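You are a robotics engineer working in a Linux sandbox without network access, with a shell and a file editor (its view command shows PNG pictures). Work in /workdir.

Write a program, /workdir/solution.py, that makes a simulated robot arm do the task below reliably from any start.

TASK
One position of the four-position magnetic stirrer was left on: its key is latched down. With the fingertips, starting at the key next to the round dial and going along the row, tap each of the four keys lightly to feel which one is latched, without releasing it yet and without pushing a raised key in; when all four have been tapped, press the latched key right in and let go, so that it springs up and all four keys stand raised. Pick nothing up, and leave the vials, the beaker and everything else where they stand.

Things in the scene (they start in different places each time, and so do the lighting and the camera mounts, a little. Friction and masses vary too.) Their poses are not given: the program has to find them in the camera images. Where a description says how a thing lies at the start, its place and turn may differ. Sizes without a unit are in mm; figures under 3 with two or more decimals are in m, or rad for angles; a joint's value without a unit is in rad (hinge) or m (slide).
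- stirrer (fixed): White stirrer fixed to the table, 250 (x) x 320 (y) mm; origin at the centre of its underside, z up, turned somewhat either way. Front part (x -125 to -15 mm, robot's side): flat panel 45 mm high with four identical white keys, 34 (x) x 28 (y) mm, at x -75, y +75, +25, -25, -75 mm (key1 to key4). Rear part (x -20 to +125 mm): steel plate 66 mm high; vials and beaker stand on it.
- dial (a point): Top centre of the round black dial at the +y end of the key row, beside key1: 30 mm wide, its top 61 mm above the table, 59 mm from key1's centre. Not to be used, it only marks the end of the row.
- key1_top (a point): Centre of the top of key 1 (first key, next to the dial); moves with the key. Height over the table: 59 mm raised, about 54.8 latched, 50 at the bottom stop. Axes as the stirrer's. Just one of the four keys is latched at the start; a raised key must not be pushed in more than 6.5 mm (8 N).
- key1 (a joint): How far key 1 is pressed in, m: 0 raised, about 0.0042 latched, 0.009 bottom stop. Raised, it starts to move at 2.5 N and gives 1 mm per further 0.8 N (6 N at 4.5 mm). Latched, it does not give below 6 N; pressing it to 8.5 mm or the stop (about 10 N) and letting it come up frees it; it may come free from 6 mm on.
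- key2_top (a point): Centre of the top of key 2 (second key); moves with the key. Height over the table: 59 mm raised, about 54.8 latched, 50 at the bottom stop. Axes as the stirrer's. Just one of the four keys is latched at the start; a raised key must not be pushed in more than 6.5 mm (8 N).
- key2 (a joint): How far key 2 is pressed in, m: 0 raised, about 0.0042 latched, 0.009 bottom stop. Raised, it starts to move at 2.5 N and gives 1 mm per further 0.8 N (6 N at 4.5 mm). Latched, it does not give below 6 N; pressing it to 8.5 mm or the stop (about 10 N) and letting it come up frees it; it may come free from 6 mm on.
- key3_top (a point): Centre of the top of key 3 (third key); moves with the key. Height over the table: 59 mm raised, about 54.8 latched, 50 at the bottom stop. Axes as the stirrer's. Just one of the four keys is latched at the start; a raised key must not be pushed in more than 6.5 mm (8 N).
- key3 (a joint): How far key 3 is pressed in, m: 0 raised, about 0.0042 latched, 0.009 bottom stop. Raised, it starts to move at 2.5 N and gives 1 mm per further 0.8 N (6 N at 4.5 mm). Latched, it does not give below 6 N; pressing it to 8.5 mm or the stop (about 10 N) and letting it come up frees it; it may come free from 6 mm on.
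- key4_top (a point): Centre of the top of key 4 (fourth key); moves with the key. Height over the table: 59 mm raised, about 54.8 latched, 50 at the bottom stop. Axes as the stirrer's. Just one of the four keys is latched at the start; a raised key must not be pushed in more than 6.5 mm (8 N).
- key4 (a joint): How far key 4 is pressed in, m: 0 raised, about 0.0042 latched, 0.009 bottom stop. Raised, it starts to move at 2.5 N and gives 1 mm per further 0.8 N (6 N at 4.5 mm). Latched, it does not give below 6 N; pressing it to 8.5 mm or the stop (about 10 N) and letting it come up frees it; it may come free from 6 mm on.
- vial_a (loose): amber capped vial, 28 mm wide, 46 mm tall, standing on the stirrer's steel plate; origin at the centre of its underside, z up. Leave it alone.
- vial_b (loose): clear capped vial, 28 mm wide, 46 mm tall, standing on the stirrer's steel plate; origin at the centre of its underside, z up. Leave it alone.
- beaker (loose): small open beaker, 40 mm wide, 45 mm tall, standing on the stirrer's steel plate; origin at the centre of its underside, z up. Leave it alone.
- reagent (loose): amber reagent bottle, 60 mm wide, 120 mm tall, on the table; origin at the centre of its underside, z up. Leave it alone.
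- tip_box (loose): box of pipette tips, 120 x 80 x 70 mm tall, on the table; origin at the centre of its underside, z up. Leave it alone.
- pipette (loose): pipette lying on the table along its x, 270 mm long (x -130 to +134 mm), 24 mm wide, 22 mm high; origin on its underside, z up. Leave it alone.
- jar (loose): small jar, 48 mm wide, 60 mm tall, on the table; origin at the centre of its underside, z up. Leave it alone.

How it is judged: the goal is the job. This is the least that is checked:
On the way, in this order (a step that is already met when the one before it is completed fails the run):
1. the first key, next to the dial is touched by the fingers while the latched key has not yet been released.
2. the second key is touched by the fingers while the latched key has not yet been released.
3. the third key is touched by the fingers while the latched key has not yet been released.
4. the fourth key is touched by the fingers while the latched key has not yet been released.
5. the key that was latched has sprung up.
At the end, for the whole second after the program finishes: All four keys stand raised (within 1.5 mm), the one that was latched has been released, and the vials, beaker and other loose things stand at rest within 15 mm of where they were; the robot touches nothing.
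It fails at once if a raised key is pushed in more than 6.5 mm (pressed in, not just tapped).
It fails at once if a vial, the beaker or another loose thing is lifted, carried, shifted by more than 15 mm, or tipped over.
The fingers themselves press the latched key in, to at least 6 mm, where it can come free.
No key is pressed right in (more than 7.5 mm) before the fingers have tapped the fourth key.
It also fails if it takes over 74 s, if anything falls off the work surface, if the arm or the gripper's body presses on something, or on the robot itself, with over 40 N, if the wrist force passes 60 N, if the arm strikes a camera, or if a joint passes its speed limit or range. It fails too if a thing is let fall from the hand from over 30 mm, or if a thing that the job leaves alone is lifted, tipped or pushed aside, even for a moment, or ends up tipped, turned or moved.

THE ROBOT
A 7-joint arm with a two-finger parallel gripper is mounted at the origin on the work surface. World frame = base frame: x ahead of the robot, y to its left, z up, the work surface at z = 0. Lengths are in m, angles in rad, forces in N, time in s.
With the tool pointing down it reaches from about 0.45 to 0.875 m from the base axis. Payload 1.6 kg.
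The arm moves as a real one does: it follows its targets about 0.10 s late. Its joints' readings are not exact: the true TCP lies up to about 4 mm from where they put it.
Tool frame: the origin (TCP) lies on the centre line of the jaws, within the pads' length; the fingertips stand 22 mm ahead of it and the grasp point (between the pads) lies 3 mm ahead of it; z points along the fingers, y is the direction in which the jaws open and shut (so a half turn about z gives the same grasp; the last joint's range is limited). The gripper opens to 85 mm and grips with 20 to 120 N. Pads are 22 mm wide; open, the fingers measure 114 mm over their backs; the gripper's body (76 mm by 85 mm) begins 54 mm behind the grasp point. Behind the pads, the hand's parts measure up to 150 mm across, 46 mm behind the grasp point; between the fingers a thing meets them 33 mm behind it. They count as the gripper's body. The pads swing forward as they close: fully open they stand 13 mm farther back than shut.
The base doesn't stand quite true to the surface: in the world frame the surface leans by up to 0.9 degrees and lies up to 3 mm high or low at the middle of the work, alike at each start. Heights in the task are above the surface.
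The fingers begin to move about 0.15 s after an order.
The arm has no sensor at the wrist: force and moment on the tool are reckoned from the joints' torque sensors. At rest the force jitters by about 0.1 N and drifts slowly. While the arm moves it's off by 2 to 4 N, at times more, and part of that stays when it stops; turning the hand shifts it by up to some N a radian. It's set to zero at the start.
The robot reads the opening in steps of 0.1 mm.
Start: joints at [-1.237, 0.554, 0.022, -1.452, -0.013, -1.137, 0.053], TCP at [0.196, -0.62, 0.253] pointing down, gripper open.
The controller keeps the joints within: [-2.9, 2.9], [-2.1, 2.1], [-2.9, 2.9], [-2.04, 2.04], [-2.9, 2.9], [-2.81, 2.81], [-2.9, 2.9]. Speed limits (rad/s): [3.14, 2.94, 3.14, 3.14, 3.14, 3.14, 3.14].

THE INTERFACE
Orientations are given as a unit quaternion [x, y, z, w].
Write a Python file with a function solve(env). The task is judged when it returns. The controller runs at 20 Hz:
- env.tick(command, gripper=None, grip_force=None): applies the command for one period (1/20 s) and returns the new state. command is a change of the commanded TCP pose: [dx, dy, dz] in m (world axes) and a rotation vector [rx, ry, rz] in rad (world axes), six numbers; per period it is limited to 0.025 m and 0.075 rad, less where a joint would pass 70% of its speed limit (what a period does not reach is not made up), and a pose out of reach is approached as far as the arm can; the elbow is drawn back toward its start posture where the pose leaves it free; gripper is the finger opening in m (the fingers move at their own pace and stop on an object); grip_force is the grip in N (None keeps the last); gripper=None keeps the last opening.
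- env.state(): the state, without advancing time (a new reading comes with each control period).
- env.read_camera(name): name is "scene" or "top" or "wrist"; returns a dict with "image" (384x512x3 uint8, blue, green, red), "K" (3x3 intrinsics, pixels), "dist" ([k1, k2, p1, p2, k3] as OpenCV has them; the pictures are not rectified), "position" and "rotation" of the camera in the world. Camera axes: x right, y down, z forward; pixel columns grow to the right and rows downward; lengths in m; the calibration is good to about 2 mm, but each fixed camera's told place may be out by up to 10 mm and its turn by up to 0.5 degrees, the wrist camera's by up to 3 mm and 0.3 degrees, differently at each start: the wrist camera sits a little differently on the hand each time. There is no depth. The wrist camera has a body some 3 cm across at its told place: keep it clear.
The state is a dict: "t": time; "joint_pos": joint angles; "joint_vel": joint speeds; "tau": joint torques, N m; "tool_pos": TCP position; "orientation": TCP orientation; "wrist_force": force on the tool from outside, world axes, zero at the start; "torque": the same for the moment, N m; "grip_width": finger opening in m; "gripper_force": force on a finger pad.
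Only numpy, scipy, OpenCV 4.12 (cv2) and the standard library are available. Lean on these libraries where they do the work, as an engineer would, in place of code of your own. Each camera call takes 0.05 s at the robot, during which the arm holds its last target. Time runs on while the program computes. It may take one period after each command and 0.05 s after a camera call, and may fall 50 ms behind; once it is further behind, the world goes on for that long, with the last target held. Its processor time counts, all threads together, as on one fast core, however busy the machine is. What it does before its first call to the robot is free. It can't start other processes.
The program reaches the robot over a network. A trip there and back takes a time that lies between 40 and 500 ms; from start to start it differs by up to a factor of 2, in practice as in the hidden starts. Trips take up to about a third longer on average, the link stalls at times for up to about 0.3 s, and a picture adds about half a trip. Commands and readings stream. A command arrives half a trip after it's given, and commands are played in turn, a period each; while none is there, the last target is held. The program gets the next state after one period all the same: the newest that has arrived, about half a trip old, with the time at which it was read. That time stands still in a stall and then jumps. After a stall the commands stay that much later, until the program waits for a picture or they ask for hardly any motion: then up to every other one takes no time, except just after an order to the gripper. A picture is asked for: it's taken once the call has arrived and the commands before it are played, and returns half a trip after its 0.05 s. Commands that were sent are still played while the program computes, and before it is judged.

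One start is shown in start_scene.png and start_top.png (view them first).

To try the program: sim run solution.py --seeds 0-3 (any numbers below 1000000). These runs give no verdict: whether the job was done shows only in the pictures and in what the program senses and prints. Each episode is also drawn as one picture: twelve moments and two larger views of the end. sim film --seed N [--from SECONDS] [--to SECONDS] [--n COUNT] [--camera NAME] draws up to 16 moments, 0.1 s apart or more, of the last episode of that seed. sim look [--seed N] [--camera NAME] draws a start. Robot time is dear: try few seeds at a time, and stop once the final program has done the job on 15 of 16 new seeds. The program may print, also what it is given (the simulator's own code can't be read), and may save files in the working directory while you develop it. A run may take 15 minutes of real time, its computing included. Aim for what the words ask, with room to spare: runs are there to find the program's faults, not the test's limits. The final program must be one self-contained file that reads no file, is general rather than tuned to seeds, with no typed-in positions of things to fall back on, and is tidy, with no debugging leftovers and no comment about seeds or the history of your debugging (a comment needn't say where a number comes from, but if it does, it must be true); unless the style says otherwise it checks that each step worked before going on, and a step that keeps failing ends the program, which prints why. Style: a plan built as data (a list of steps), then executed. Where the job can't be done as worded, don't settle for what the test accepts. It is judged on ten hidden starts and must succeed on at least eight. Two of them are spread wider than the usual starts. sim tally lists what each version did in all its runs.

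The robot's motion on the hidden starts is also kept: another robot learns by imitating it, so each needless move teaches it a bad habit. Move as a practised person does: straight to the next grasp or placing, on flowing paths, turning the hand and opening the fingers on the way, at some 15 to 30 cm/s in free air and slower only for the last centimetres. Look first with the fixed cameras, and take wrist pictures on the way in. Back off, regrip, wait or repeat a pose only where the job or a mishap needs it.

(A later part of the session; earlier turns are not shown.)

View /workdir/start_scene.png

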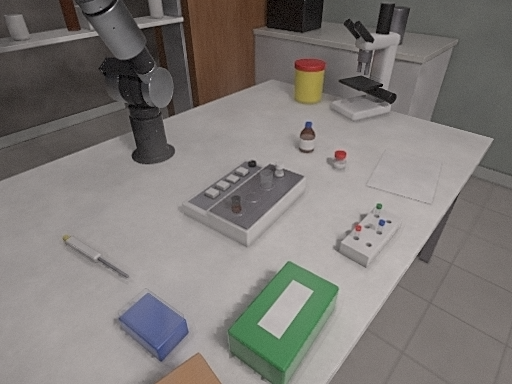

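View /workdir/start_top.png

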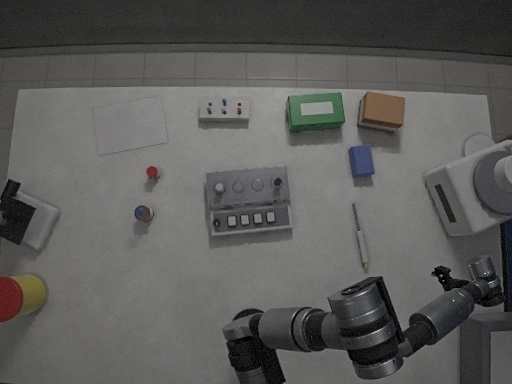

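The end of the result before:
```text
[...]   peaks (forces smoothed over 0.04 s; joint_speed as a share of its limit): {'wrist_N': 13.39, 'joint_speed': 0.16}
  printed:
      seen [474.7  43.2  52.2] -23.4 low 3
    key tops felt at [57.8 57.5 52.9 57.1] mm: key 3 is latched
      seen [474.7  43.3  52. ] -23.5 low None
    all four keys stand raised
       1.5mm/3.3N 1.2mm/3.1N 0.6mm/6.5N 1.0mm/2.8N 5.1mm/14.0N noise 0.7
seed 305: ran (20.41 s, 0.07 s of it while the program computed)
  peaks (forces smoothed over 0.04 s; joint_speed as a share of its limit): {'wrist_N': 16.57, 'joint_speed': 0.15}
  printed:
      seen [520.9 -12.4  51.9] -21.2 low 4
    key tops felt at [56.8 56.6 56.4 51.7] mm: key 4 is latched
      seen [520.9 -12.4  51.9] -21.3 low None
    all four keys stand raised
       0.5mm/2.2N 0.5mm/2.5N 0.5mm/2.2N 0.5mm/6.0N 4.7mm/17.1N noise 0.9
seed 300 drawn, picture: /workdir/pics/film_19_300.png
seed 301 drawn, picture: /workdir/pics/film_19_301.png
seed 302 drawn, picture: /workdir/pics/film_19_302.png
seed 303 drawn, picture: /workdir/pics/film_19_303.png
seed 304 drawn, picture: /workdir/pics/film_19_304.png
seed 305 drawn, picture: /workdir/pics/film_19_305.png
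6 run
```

```bash
cd /workdir; cat solution.py; sim run dev/run.py --seeds 306-311 | grep -v -e drawn -e printed
```

```text
"""Tap the stirrer's four keys to feel which one is latched, then release that one.

The top camera finds the key row and a wrist picture on the way in refines it. The shut
fingertips then feel the height of each key; the lowest is pressed to its stop and let go.
A last wrist picture checks that all four keys stand raised.
"""
from collections import Counter
from dataclasses import dataclass
from typing import Callable, NamedTuple

import cv2
import numpy as np
from scipy.interpolate import BPoly
from scipy.ndimage import gaussian_filter1d, map_coordinates
from scipy.optimize import least_squares
from scipy.spatial.transform import Rotation, Slerp

cv2.setNumThreads(1)

# Stirrer, in m. Keys are counted from 0, starting at the dial.
KEYS = range(4)
KEY_HALF = np.array([0.017, 0.014])
KEY_Y = np.array([0.075, 0.025, -0.025, -0.075])
KEY_TOP = 0.059
LATCH_DEPTH = 0.0042
DIAL_Y = 0.134
DIAL_RADIUS = 0.015

# Robot, in m, s, N and rad.
PERIOD = 0.05
FINGERTIP = 0.022
GRIP_FORCE = 40.0
REACH = (0.45, 0.875)
UPRIGHT_RADIUS = 0.48     # nearer the base the hand leans, to spare the elbow's range
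LEAN_PER_METRE = 3.5
MAX_LEAN = 0.2
UP = np.array([0.0, 0.0, 1.0])

# Motion and touch, in m, s and N.
LOOK_POINT = np.array([0.0, 0.03, 0.085])   # fingertips in the row's frame
TRAVEL_SPEED = 0.22
SINK_SPEED = 0.010
TOUCH_SPEED = 0.004       # where a key's top or its bottom stop is expected
HOP_LIFT = 0.008
SEEN_MARGIN = 0.012       # doubt about the keys' height when they have only been seen
FELT_MARGIN = 0.003       # and once one of them has been felt
SETTLED = 0.005           # fingertips this close to their target have finished a hop
LEAD_SLACK = 0.001        # a descent's target may lead the readings by this much,
LEAD_TIME = 0.35          # plus the way covered in this time
SINK_PERIODS = 200        # longest descent
TOUCH_FORCE = 1.7
STOP_FORCE = 12.0
PRESS_TRAVEL = 0.0045     # from the latched height to just short of the stop
ATTEMPTS = 3


class StepFailed(Exception):
    """A step did not have the result that it should have had."""


# ---------------------------------------------------------------- vision

@dataclass
class Row:
    """Frame of the key row: the stirrer's axes, at the middle of the raised keys' tops."""
    centre: np.ndarray
    yaw: float

    def to_world(self, points):
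        return self.centre + Rotation.from_euler("z", self.yaw).apply(points)

    def to_local(self, points):
        return Rotation.from_euler("z", -self.yaw).apply(points - self.centre)

    def key(self, key):
        return self.to_world([0.0, KEY_Y[key], 0.0])


def project(shot, points):
    """Pixel coordinates of world points in a camera's (distorted) picture."""
    local = Rotation.from_quat(shot["rotation"]).inv().apply(points.reshape(-1, 3) - shot["position"])
    pixels, _ = cv2.projectPoints(local, np.zeros(3), np.zeros(3), np.asarray(shot["K"], float),
                                  np.asarray(shot["dist"], float))
    return pixels.reshape(*points.shape[:-1], 2)


def brightness(shot, points):
    """Grey level that the picture shows at world points."""
    grey = cv2.cvtColor(shot["image"], cv2.COLOR_BGR2GRAY).astype(np.float32)
    pixels = project(shot, points)
    return map_coordinates(grey, [pixels[..., 1], pixels[..., 0]], order=1, mode="nearest")


def row_template(cell):
    """Plan view of keys and dial (columns x, rows y), and the pixel of the row's middle."""
    fine = 4
    left, below, above = (round(size / cell) for size in (0.028, 0.100, 0.150))
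    x, y = np.meshgrid(((np.arange((2 * left + 1) * fine) + 0.5) / fine - left - 0.5) * cell,
                       ((np.arange((below + above + 1) * fine) + 0.5) / fine - below - 0.5) * cell)
    off_key = np.maximum(np.abs(x) - KEY_HALF[0], np.abs(y[..., None] - KEY_Y).min(-1) - KEY_HALF[1])
    on_dial = np.hypot(x, y - DIAL_Y) < DIAL_RADIUS
    shade = np.select([off_key < 0, off_key < 0.004, on_dial], [1.0, 0.1, 0.0], 0.35).astype(np.float32)
    return cv2.resize(shade, None, fx=1 / fine, fy=1 / fine, interpolation=cv2.INTER_AREA), (left, below)


def match_row(shot, centre, reach, yaws, cell):
    """Best place of the row's template within `reach` of `centre`, over the given turns."""
    half = round(reach / cell)
    size = 2 * half + 1
    x, y = np.meshgrid(*[np.arange(-half, half + 1) * cell] * 2)
    plan = brightness(shot, centre + np.dstack([x, y, np.zeros_like(x)]))
    template, middle = row_template(cell)
    best_score, best = -1.0, None
    for yaw in yaws:
        turn = cv2.getRotationMatrix2D((half, half), np.degrees(yaw), 1.0)
        turned = cv2.warpAffine(plan, turn, (size, size), borderValue=float(plan.mean()))
        _, score, _, corner = cv2.minMaxLoc(cv2.matchTemplate(turned, template, cv2.TM_CCOEFF_NORMED))
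        if score > best_score:
            offset = (np.add(corner, middle) - half) * cell
            best_score, best = score, Row(Row(centre, yaw).to_world([*offset, 0.0]), yaw)
    if best_score < 0.5:
        raise StepFailed(f"no row of keys in the picture (best match {best_score:.2f})")
    return best


def find_key_edges(shot, row):
    """Points on the key edges that face away from the camera, where no key side shows.

    Returns each point's key, the outward normal of its edge (row axes) and the point
    itself, on the level of the raised keys.
    """
    camera = row.to_local(np.asarray(shot["position"]))
    keys, normals, points = [], [], []
    for key, key_y in enumerate(KEY_Y):
        for normal in np.array([[1, 0], [-1, 0], [0, 1], [0, -1]], float):
            middle = [0.0, key_y] + normal * KEY_HALF
            if normal @ (camera[:2] - middle) < 0:
                for along in np.linspace(-0.009, 0.009, 7):
                    keys.append(key)
                    normals.append([*normal, 0.0])
                    points.append([*(middle + along * normal[::-1]), 0.0])
    keys, normals, points = np.array(keys), np.array(normals), np.array(points)
    across = np.arange(-0.007, 0.007, 0.0001)
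    lines = points[:, None] + across[:, None] * normals[:, None]
    profiles = brightness(shot, row.to_world(lines.reshape(-1, 3))).reshape(len(points), -1)
    slopes = gaussian_filter1d(profiles, 5, axis=1, order=1, mode="nearest")
    return keys, normals, row.to_world(points + across[slopes.argmin(1), None] * normals)


def fit_row(shot, row):
    """Refine the row's pose on the key edges; also returns the key that looks low, or None."""
    keys, normals, seen = find_key_edges(shot, row)
    camera = np.asarray(shot["position"])
    rays = seen - camera

    def misses(pose, low_key):
        tops = pose[2] - LATCH_DEPTH * (keys == low_key)
        hits = camera + rays * ((tops - camera[2]) / rays[:, 2])[:, None]
        local = Row(pose[:3], pose[3]).to_local(hits)
        local[:, 1] -= KEY_Y[keys]
        return (local * normals).sum(1) - np.abs(normals[:, :2]) @ KEY_HALF

    fits = {low_key: least_squares(misses, [*row.centre, row.yaw], args=(low_key,), loss="soft_l1",
                                   f_scale=0.0003, gtol=None, ftol=1e-4)
            for low_key in (None, *KEYS)}
    low_key = min(fits, key=lambda key: fits[key].cost)
    fit = fits[low_key]
    if np.median(np.abs(fit.fun)) > 0.0006:
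        raise StepFailed("the key edges in the wrist picture do not fit the row")
    return Row(fit.x[:3], fit.x[3]), low_key


# ---------------------------------------------------------------- motion

def hand_rotation(row):
    """Tool down and square to the keys, leaning toward the base if the row is close to it."""
    nearest = min(np.hypot(*row.key(key)[:2]) for key in KEYS)
    lean = np.clip((UPRIGHT_RADIUS - nearest) * LEAN_PER_METRE, 0.0, MAX_LEAN)
    axis = np.cross(UP, row.centre)
    return Rotation.from_rotvec(lean * axis / np.linalg.norm(axis)) * Rotation.from_euler("xz", [np.pi, row.yaw])


class Arm:
    """Streams target poses for the tips of the shut fingers."""

    def __init__(self, env):
        self.env = env
        self.state = env.state()
        self.fresh = True
        self.grip_order = {}
        self.target = self.tip
        self.rotation = Rotation.from_quat(self.state["orientation"])

    @property
    def tip(self):
        return self.state["tool_pos"] + Rotation.from_quat(self.state["orientation"]).apply(FINGERTIP * UP)

    @property
    def push(self):
        return self.state["wrist_force"][2]

    def shut_fingers(self):
        """The order goes out with the next motion command."""
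        self.grip_order = {"gripper": 0.0, "grip_force": GRIP_FORCE}

    def command(self, target, rotation):
        shift = target - self.target - rotation.apply(FINGERTIP * UP) + self.rotation.apply(FINGERTIP * UP)
        turn = (rotation * self.rotation.inv()).as_rotvec()
        state = self.env.tick(np.r_[shift, turn], **self.grip_order)
        self.grip_order = {}
        self.fresh = state["t"] > self.state["t"]
        self.state, self.target, self.rotation = state, target, rotation

    def follow(self, path, duration, rotation):
        """Run along path(u), u from 0 to 1, turning the hand to `rotation` on the way."""
        turning = Slerp([0, 1], Rotation.concatenate([self.rotation, rotation]))
        for u in np.linspace(0, 1, int(np.ceil(duration / PERIOD)) + 1)[1:]:
            self.command(path(u), turning((3 - 2 * u) * u * u))

    def swing(self, goal, rotation):
        """Travel round the base to `goal`, losing height late."""
        start, end = ([np.hypot(*p[:2]), np.arctan2(p[1], p[0]), p[2]] for p in (self.target, goal))
        curve = bezier([start, start, [*end[:2], (start[2] + end[2]) / 2], end])

        def path(u):
            radius, bearing, height = curve(u)
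            return np.array([radius * np.cos(bearing), radius * np.sin(bearing), height])

        self.follow(path, 0.4 + np.linalg.norm(goal - self.target) / TRAVEL_SPEED, rotation)

    def hop(self, goal, rotation, lift, landing_speed=0.0):
        """One arc to `goal`: straight up at first, about `lift` high, and straight down at the end."""
        start, rise = self.target, lift * UP
        duration = 0.5 + np.linalg.norm(goal - start) / TRAVEL_SPEED
        landing = landing_speed * duration / 6 * UP
        self.follow(bezier([start, start + rise / 2, start + 2 * rise, (start + goal) / 2 + rise,
                            goal + 2 * landing + rise / 2, goal + landing, goal]), duration, rotation)

    def sink(self, slow_from):
        """One period's descent, held back while the readings are stalled or far behind."""
        speed = SINK_SPEED if self.target[2] > slow_from else TOUCH_SPEED
        free = self.fresh and self.tip[2] - self.target[2] < LEAD_SLACK + LEAD_TIME * speed
        self.command(self.target - free * speed * PERIOD * UP, self.rotation)

    def feel(self, slow_from, floor):
        """Sink until the force steps up; returns the height of that step and the force before it.

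        The force reading wanders as the arm moves, so it is compared with its own recent past.
        """
        heights, forces = [], []
        for _ in range(SINK_PERIODS):
            self.sink(slow_from)
            if self.tip[2] < floor:
                break
            if not self.fresh or np.linalg.norm(self.tip - self.target) > SETTLED:
                continue
            heights.append(self.tip[2])
            forces.append(self.push)
            if len(forces) < 5:
                continue
            unloaded = np.median(forces[-18:-2])
            if self.push - unloaded > TOUCH_FORCE:
                last_free = np.flatnonzero(np.array(forces) - unloaded < TOUCH_FORCE / 2)[-1]
                return np.mean(heights[last_free:last_free + 2]), unloaded
        raise StepFailed("the fingertips met no key")

    def push_home(self, depth, unloaded):
        """Sink on until the fingertips are down at `depth` or stand on a hard stop."""
        for _ in range(SINK_PERIODS):
            if self.tip[2] < depth or self.push - unloaded > STOP_FORCE:
                return
            self.sink(depth)
        raise StepFailed("the key did not go down")


def bezier(controls):
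    return BPoly(np.array(controls)[:, None], [0, 1])


# ---------------------------------------------------------------- the job

class Job:
    """What is known so far, and the actions that the plan is made of."""

    def __init__(self, env):
        self.env = env
        self.arm = Arm(env)
        self.row = None
        self.looks_low = None
        self.heights = {}
        self.latched = None

    def locate(self):
        shot = self.env.read_camera("top")
        middle = np.array([np.mean(REACH), 0.0, KEY_TOP])
        self.row = match_row(shot, middle, 0.55, np.radians(np.arange(-90, 91, 3)), 0.004)

    def approach(self):
        self.arm.shut_fingers()
        self.arm.swing(self.row.to_world(LOOK_POINT), hand_rotation(self.row))
        if self.arm.state["grip_width"] > 0.002:
            raise StepFailed("the fingers did not shut")

    def look(self):
        shot = self.env.read_camera("wrist")
        yaws = self.row.yaw + np.radians(np.arange(-6, 7, 1.5))
        return fit_row(shot, match_row(shot, self.row.centre, 0.2, yaws, 0.002))

    def measure(self):
        self.row, self.looks_low = self.look()
        self.heights = {}

    def touch(self, key):
        """Come down on a key from above the raised level, and stop at first contact.

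        How the keys looked only decides where to slow down, never where to start or stop.
        """
        drop = LATCH_DEPTH * np.array([other == self.looks_low for other in KEYS])
        if self.heights:
            level = max(self.heights.values())
            # If only one key has been felt, it may have been the latched one.
            start = level + FELT_MARGIN + LATCH_DEPTH * (len(self.heights) == 1)
            slow_from = max(top + drop[other] for other, top in self.heights.items()) + FELT_MARGIN - drop[key]
            floor = level - LATCH_DEPTH - FELT_MARGIN
        else:
            start = self.row.centre[2] + SEEN_MARGIN
            slow_from = start - FELT_MARGIN - drop[key]
            floor = self.row.centre[2] - LATCH_DEPTH - SEEN_MARGIN
        goal = np.r_[self.row.key(key)[:2], start]
        from_other_key = self.arm.target[2] < start and np.hypot(*(goal - self.arm.target)[:2]) > KEY_HALF[1]
        self.arm.hop(goal, hand_rotation(self.row), HOP_LIFT if from_other_key else 0.0, SINK_SPEED)
        return self.arm.feel(slow_from, floor)

    def tap(self, key):
        self.heights[key], _ = self.touch(key)

    def choose(self):
        """The latched key is the one that lies a latch's depth below the line of the others."""
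        felt = np.array([self.heights[key] for key in KEYS])
        misfits = []
        for raised in felt + LATCH_DEPTH * np.eye(len(KEYS)):
            misfits.append(np.abs(raised - np.polyval(np.polyfit(KEY_Y, raised, 1), KEY_Y)).max())
        report = f"key tops felt at {np.round(felt * 1000, 1)} mm"
        if min(misfits) > LATCH_DEPTH / 5:
            raise StepFailed(f"{report}, which is not three raised and one latched")
        self.latched = int(np.argmin(misfits))
        print(f"{report}: key {self.latched + 1} is latched")

    def press(self):
        top, unloaded = self.touch(self.latched)
        still_latched = top < self.heights[self.latched] + LATCH_DEPTH / 2
        if still_latched:
            self.arm.push_home(top - PRESS_TRAVEL, unloaded)

    def withdraw(self):
        """Rise clear of the keys, to where the wrist camera sees them all."""
        if self.row is not None and self.row.to_local(self.arm.target)[2] < LOOK_POINT[2] / 2:
            self.arm.hop(self.row.to_world(LOOK_POINT), self.arm.rotation, 2 * HOP_LIFT)

    def verify(self):
        _, low_key = self.look()
        if low_key is not None:
            raise StepFailed(f"key {low_key + 1} is still down")
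        print("all four keys stand raised")


class Step(NamedTuple):
    name: str
    action: Callable
    retry_from: str
    arguments: tuple = ()


PLAN = [
    Step("locate", Job.locate, retry_from="locate"),
    Step("approach", Job.approach, retry_from="approach"),
    Step("measure", Job.measure, retry_from="measure"),
    Step("tap key 1", Job.tap, retry_from="measure", arguments=(0,)),
    Step("tap key 2", Job.tap, retry_from="measure", arguments=(1,)),
    Step("tap key 3", Job.tap, retry_from="measure", arguments=(2,)),
    Step("tap key 4", Job.tap, retry_from="measure", arguments=(3,)),
    Step("choose", Job.choose, retry_from="measure"),
    Step("press", Job.press, retry_from="press"),
    Step("let go", Job.withdraw, retry_from="let go"),
    Step("verify", Job.verify, retry_from="press"),
]


def solve(env):
    job = Job(env)
    names = [step.name for step in PLAN]
    failures = Counter()
    index = 0
    while index < len(PLAN):
        step = PLAN[index]
        try:
            step.action(job, *step.arguments)
            index += 1
        except StepFailed as failure:
            print(f"step '{step.name}' failed: {failure}")
            job.withdraw()
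            failures[step.retry_from] += 1
            if failures[step.retry_from] == ATTEMPTS:
                print(f"giving up after {ATTEMPTS} attempts")
                return
            index = names.index(step.retry_from)
seed 306: ran (21.72 s, 0.11 s of it while the program computed)
  peaks (forces smoothed over 0.04 s; joint_speed as a share of its limit): {'wrist_N': 15.89, 'joint_speed': 0.13}
      seen [ 514.  -158.3   52.9] 17.8 low 2
    key tops felt at [56.3 51.7 56.1 56. ] mm: key 2 is latched
      seen [ 514.  -158.3   52.7] 17.8 low None
    all four keys stand raised
       0.7mm/2.6N 0.5mm/6.3N 0.8mm/3.1N 0.8mm/2.7N 4.8mm/14.5N noise 1.2
seed 307: ran (21.22 s, 0.09 s of it while the program computed)
  peaks (forces smoothed over 0.04 s; joint_speed as a share of its limit): {'wrist_N': 15.48, 'joint_speed': 0.18}
      seen [494.9  55.1  52.8] 28.0 low 2
    key tops felt at [56.5 52.2 56.5 56.6] mm: key 2 is latched
      seen [494.9  55.2  52.6] 27.9 low None
    all four keys stand raised
       0.5mm/2.1N 0.3mm/6.4N 0.5mm/2.9N 0.8mm/3.4N 4.9mm/16.3N noise 0.7
seed 308: ran (21.06 s, 0.08 s of it while the program computed)
  peaks (forces smoothed over 0.04 s; joint_speed as a share of its limit): {'wrist_N': 14.79, 'joint_speed': 0.17}
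      seen [465.3 -97.9  52.9] 7.1 low 3
    key tops felt at [56.9 56.7 52.2 56.5] mm: key 3 is latched
      seen [465.2 -98.   52.8] 7.0 low None
    all four keys stand raised
       1.0mm/3.0N 0.8mm/3.0N 0.5mm/6.4N 0.8mm/2.3N 5.0mm/15.1N noise 0.9
seed 309: ran (20.28 s, 0.1 s of it while the program computed)
  peaks (forces smoothed over 0.04 s; joint_speed as a share of its limit): {'wrist_N': 13.18, 'joint_speed': 0.2}
      seen [ 488.2 -142.1   52.8] 22.6 low 4
    key tops felt at [56.4 56.4 56.3 51.9] mm: key 4 is latched
      seen [ 488.  -142.3   52.4] 22.4 low None
    all four keys stand raised
       0.6mm/2.4N 0.6mm/2.8N 0.6mm/2.7N 0.4mm/6.5N 4.9mm/13.6N noise 0.7
seed 310: ran (22.47 s, 0.07 s of it while the program computed)
  peaks (forces smoothed over 0.04 s; joint_speed as a share of its limit): {'wrist_N': 14.98, 'joint_speed': 0.16}
      seen [445.7 107.3  52.7] 10.2 low 4
    key tops felt at [57.  57.  56.9 52.4] mm: key 4 is latched
      seen [445.7 107.2  52.8] 10.0 low None
    all four keys stand raised
       1.2mm/3.3N 0.9mm/3.1N 0.7mm/3.1N 0.6mm/6.8N 5.0mm/15.2N noise 0.7
seed 311: ran (20.24 s, 0.07 s of it while the program computed)
  peaks (forces smoothed over 0.04 s; joint_speed as a share of its limit): {'wrist_N': 12.89, 'joint_speed': 0.2}
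      seen [481.8  43.8  51.4] 32.4 low 2
    key tops felt at [57.1 52.7 57.1 57.2] mm: key 2 is latched
      seen [481.6  43.7  51.2] 32.4 low None
    all four keys stand raised
       0.5mm/3.2N 0.5mm/6.1N 0.5mm/3.0N 0.6mm/2.7N 5.1mm/13.7N noise 0.7
6 run
```

```bash
cd /workdir; sim run solution.py --seeds 312-315; cat solution.py > dev/fault.py; cat >> dev/fault.py <<'E'

_feel,_home,_n=Arm.feel,Arm.push_home,Counter()
def _f(self,a,b):
    _n['f']+=1
    if _n['f']==2: return self.target[2]-.004,0.0   # phantom contact above key 2
    return _feel(self,a,b)
def _h(self,d,u):
    _n['h']+=1
    if _n['h']>1: _home(self,d,u)                   # first press does nothing
Arm.feel,Arm.push_home=_f,_h
E
sim run dev/fault.py --seeds 316; sim tally
```

```text
seed 312: ran (21.42 s, 0.12 s of it while the program computed)
  peaks (forces smoothed over 0.04 s; joint_speed as a share of its limit): {'wrist_N': 15.03, 'joint_speed': 0.15}
  printed:
    key tops felt at [57.1 56.8 52.2 56.3] mm: key 3 is latched
    all four keys stand raised
seed 313: ran (23.19 s, 0.11 s of it while the program computed)
  peaks (forces smoothed over 0.04 s; joint_speed as a share of its limit): {'wrist_N': 12.95, 'joint_speed': 0.14}
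  printed:
    key tops felt at [56.9 52.2 56.4 56.2] mm: key 2 is latched
    all four keys stand raised
seed 314: ran (21.73 s, 0.09 s of it while the program computed)
  peaks (forces smoothed over 0.04 s; joint_speed as a share of its limit): {'wrist_N': 14.57, 'joint_speed': 0.15}
  printed:
    key tops felt at [57.7 57.6 57.5 52.8] mm: key 4 is latched
    all four keys stand raised
seed 315: ran (21.47 s, 0.11 s of it while the program computed)
  peaks (forces smoothed over 0.04 s; joint_speed as a share of its limit): {'wrist_N': 15.52, 'joint_speed': 0.15}
  printed:
    key tops felt at [56.8 52.2 56.4 56.3] mm: key 2 is latched
    all four keys stand raised
seed 312 drawn, picture: /workdir/pics/film_29_312.png
seed 313 drawn, picture: /workdir/pics/film_29_313.png
seed 314 drawn, picture: /workdir/pics/film_29_314.png
seed 315 drawn, picture: /workdir/pics/film_29_315.png
4 run
seed 316: ran (34.53 s, 0.07 s of it while the program computed)
  peaks (forces smoothed over 0.04 s; joint_speed as a share of its limit): {'wrist_N': 14.2, 'joint_speed': 0.13}
  printed:
    step 'tap key 3' failed: the fingertips met no key
    key tops felt at [56.4 56.3 51.7 55.9] mm: key 3 is latched
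    step 'verify' failed: key 3 is still down
    all four keys stand raised
seed 316 drawn, picture: /workdir/pics/film_30_316.png
1 run
version 1, dev/cap.py: 2 runs, on seeds 0-1; peak wrist force 0 N, highest fall 0 mm, largest shift of a thing to be left alone 0 mm
version 2, dev/e1.py: 2 runs, on seeds 2,4; peak wrist force 1 N, highest fall 0 mm, largest shift of a thing to be left alone 0 mm
version 3, dev/run.py: 2 runs, on seeds 2,4; peak wrist force 36 N, highest fall 0 mm, largest shift of a thing to be left alone 0 mm
version 4, dev/run.py: 3 runs, on seeds 104,116,126; peak wrist force 14 N, highest fall 0 mm, largest shift of a thing to be left alone 0 mm
version 5, dev/run.py: 4 runs, on seeds 200-203; peak wrist force 20 N, highest fall 0 mm, largest shift of a thing to be left alone 0 mm
version 6, dev/run.py: 12 runs, on seeds 300-311; peak wrist force 18 N, highest fall 0 mm, largest shift of a thing to be left alone 0 mm
version 7, solution.py as it stands: 4 runs, on seeds 312-315; peak wrist force 16 N, highest fall 0 mm, largest shift of a thing to be left alone 0 mm
version 8, dev/fault.py: 1 runs, on seeds 316; peak wrist force 14 N, highest fall 0 mm, largest shift of a thing to be left alone 0 mm
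```

View /workdir/pics/film_29_314.png

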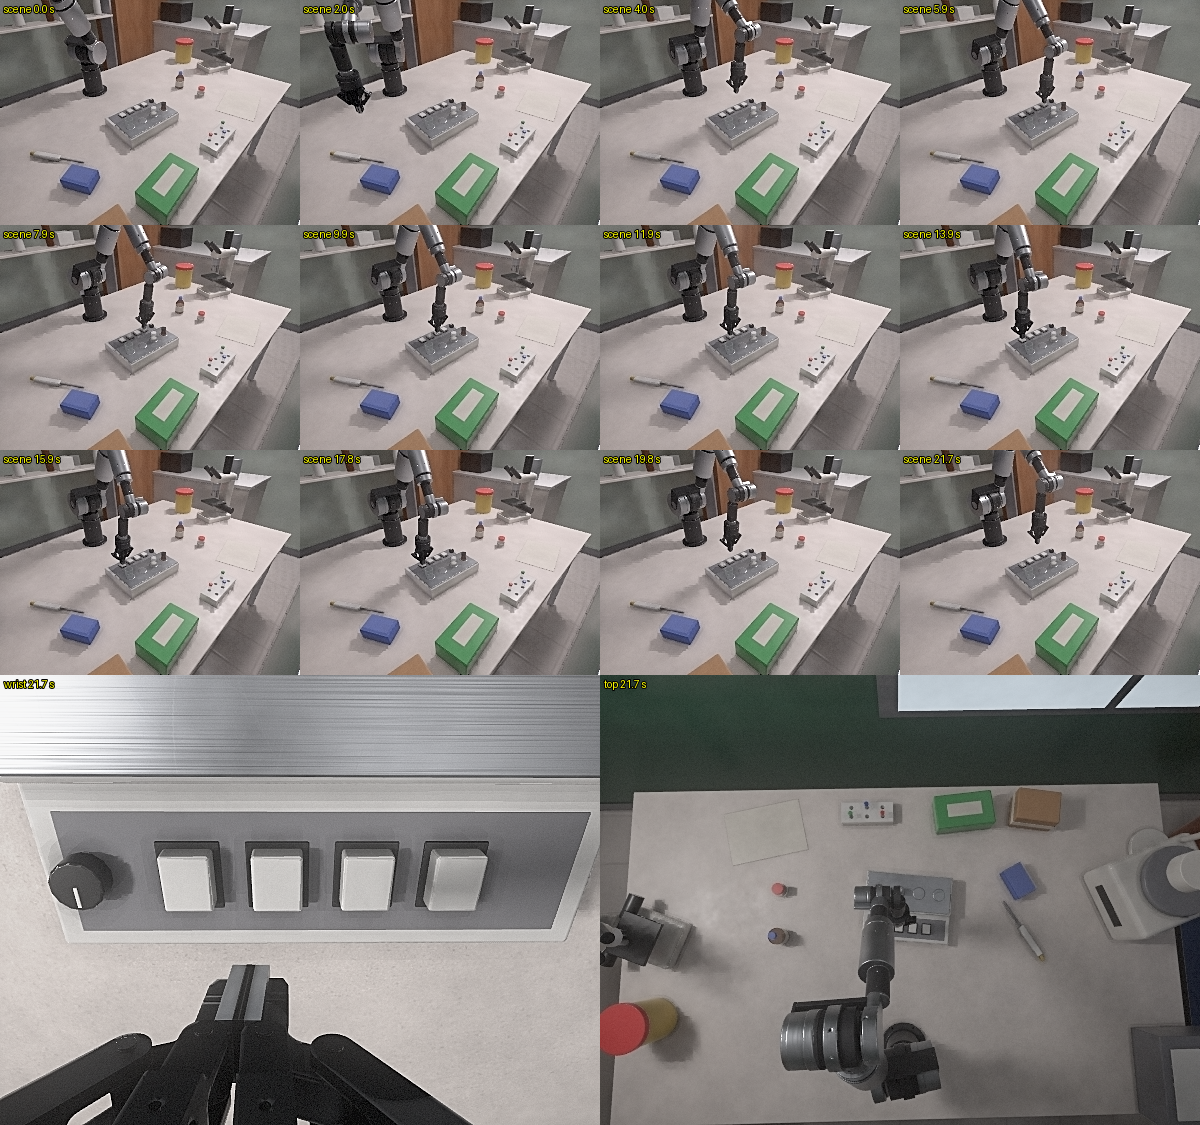

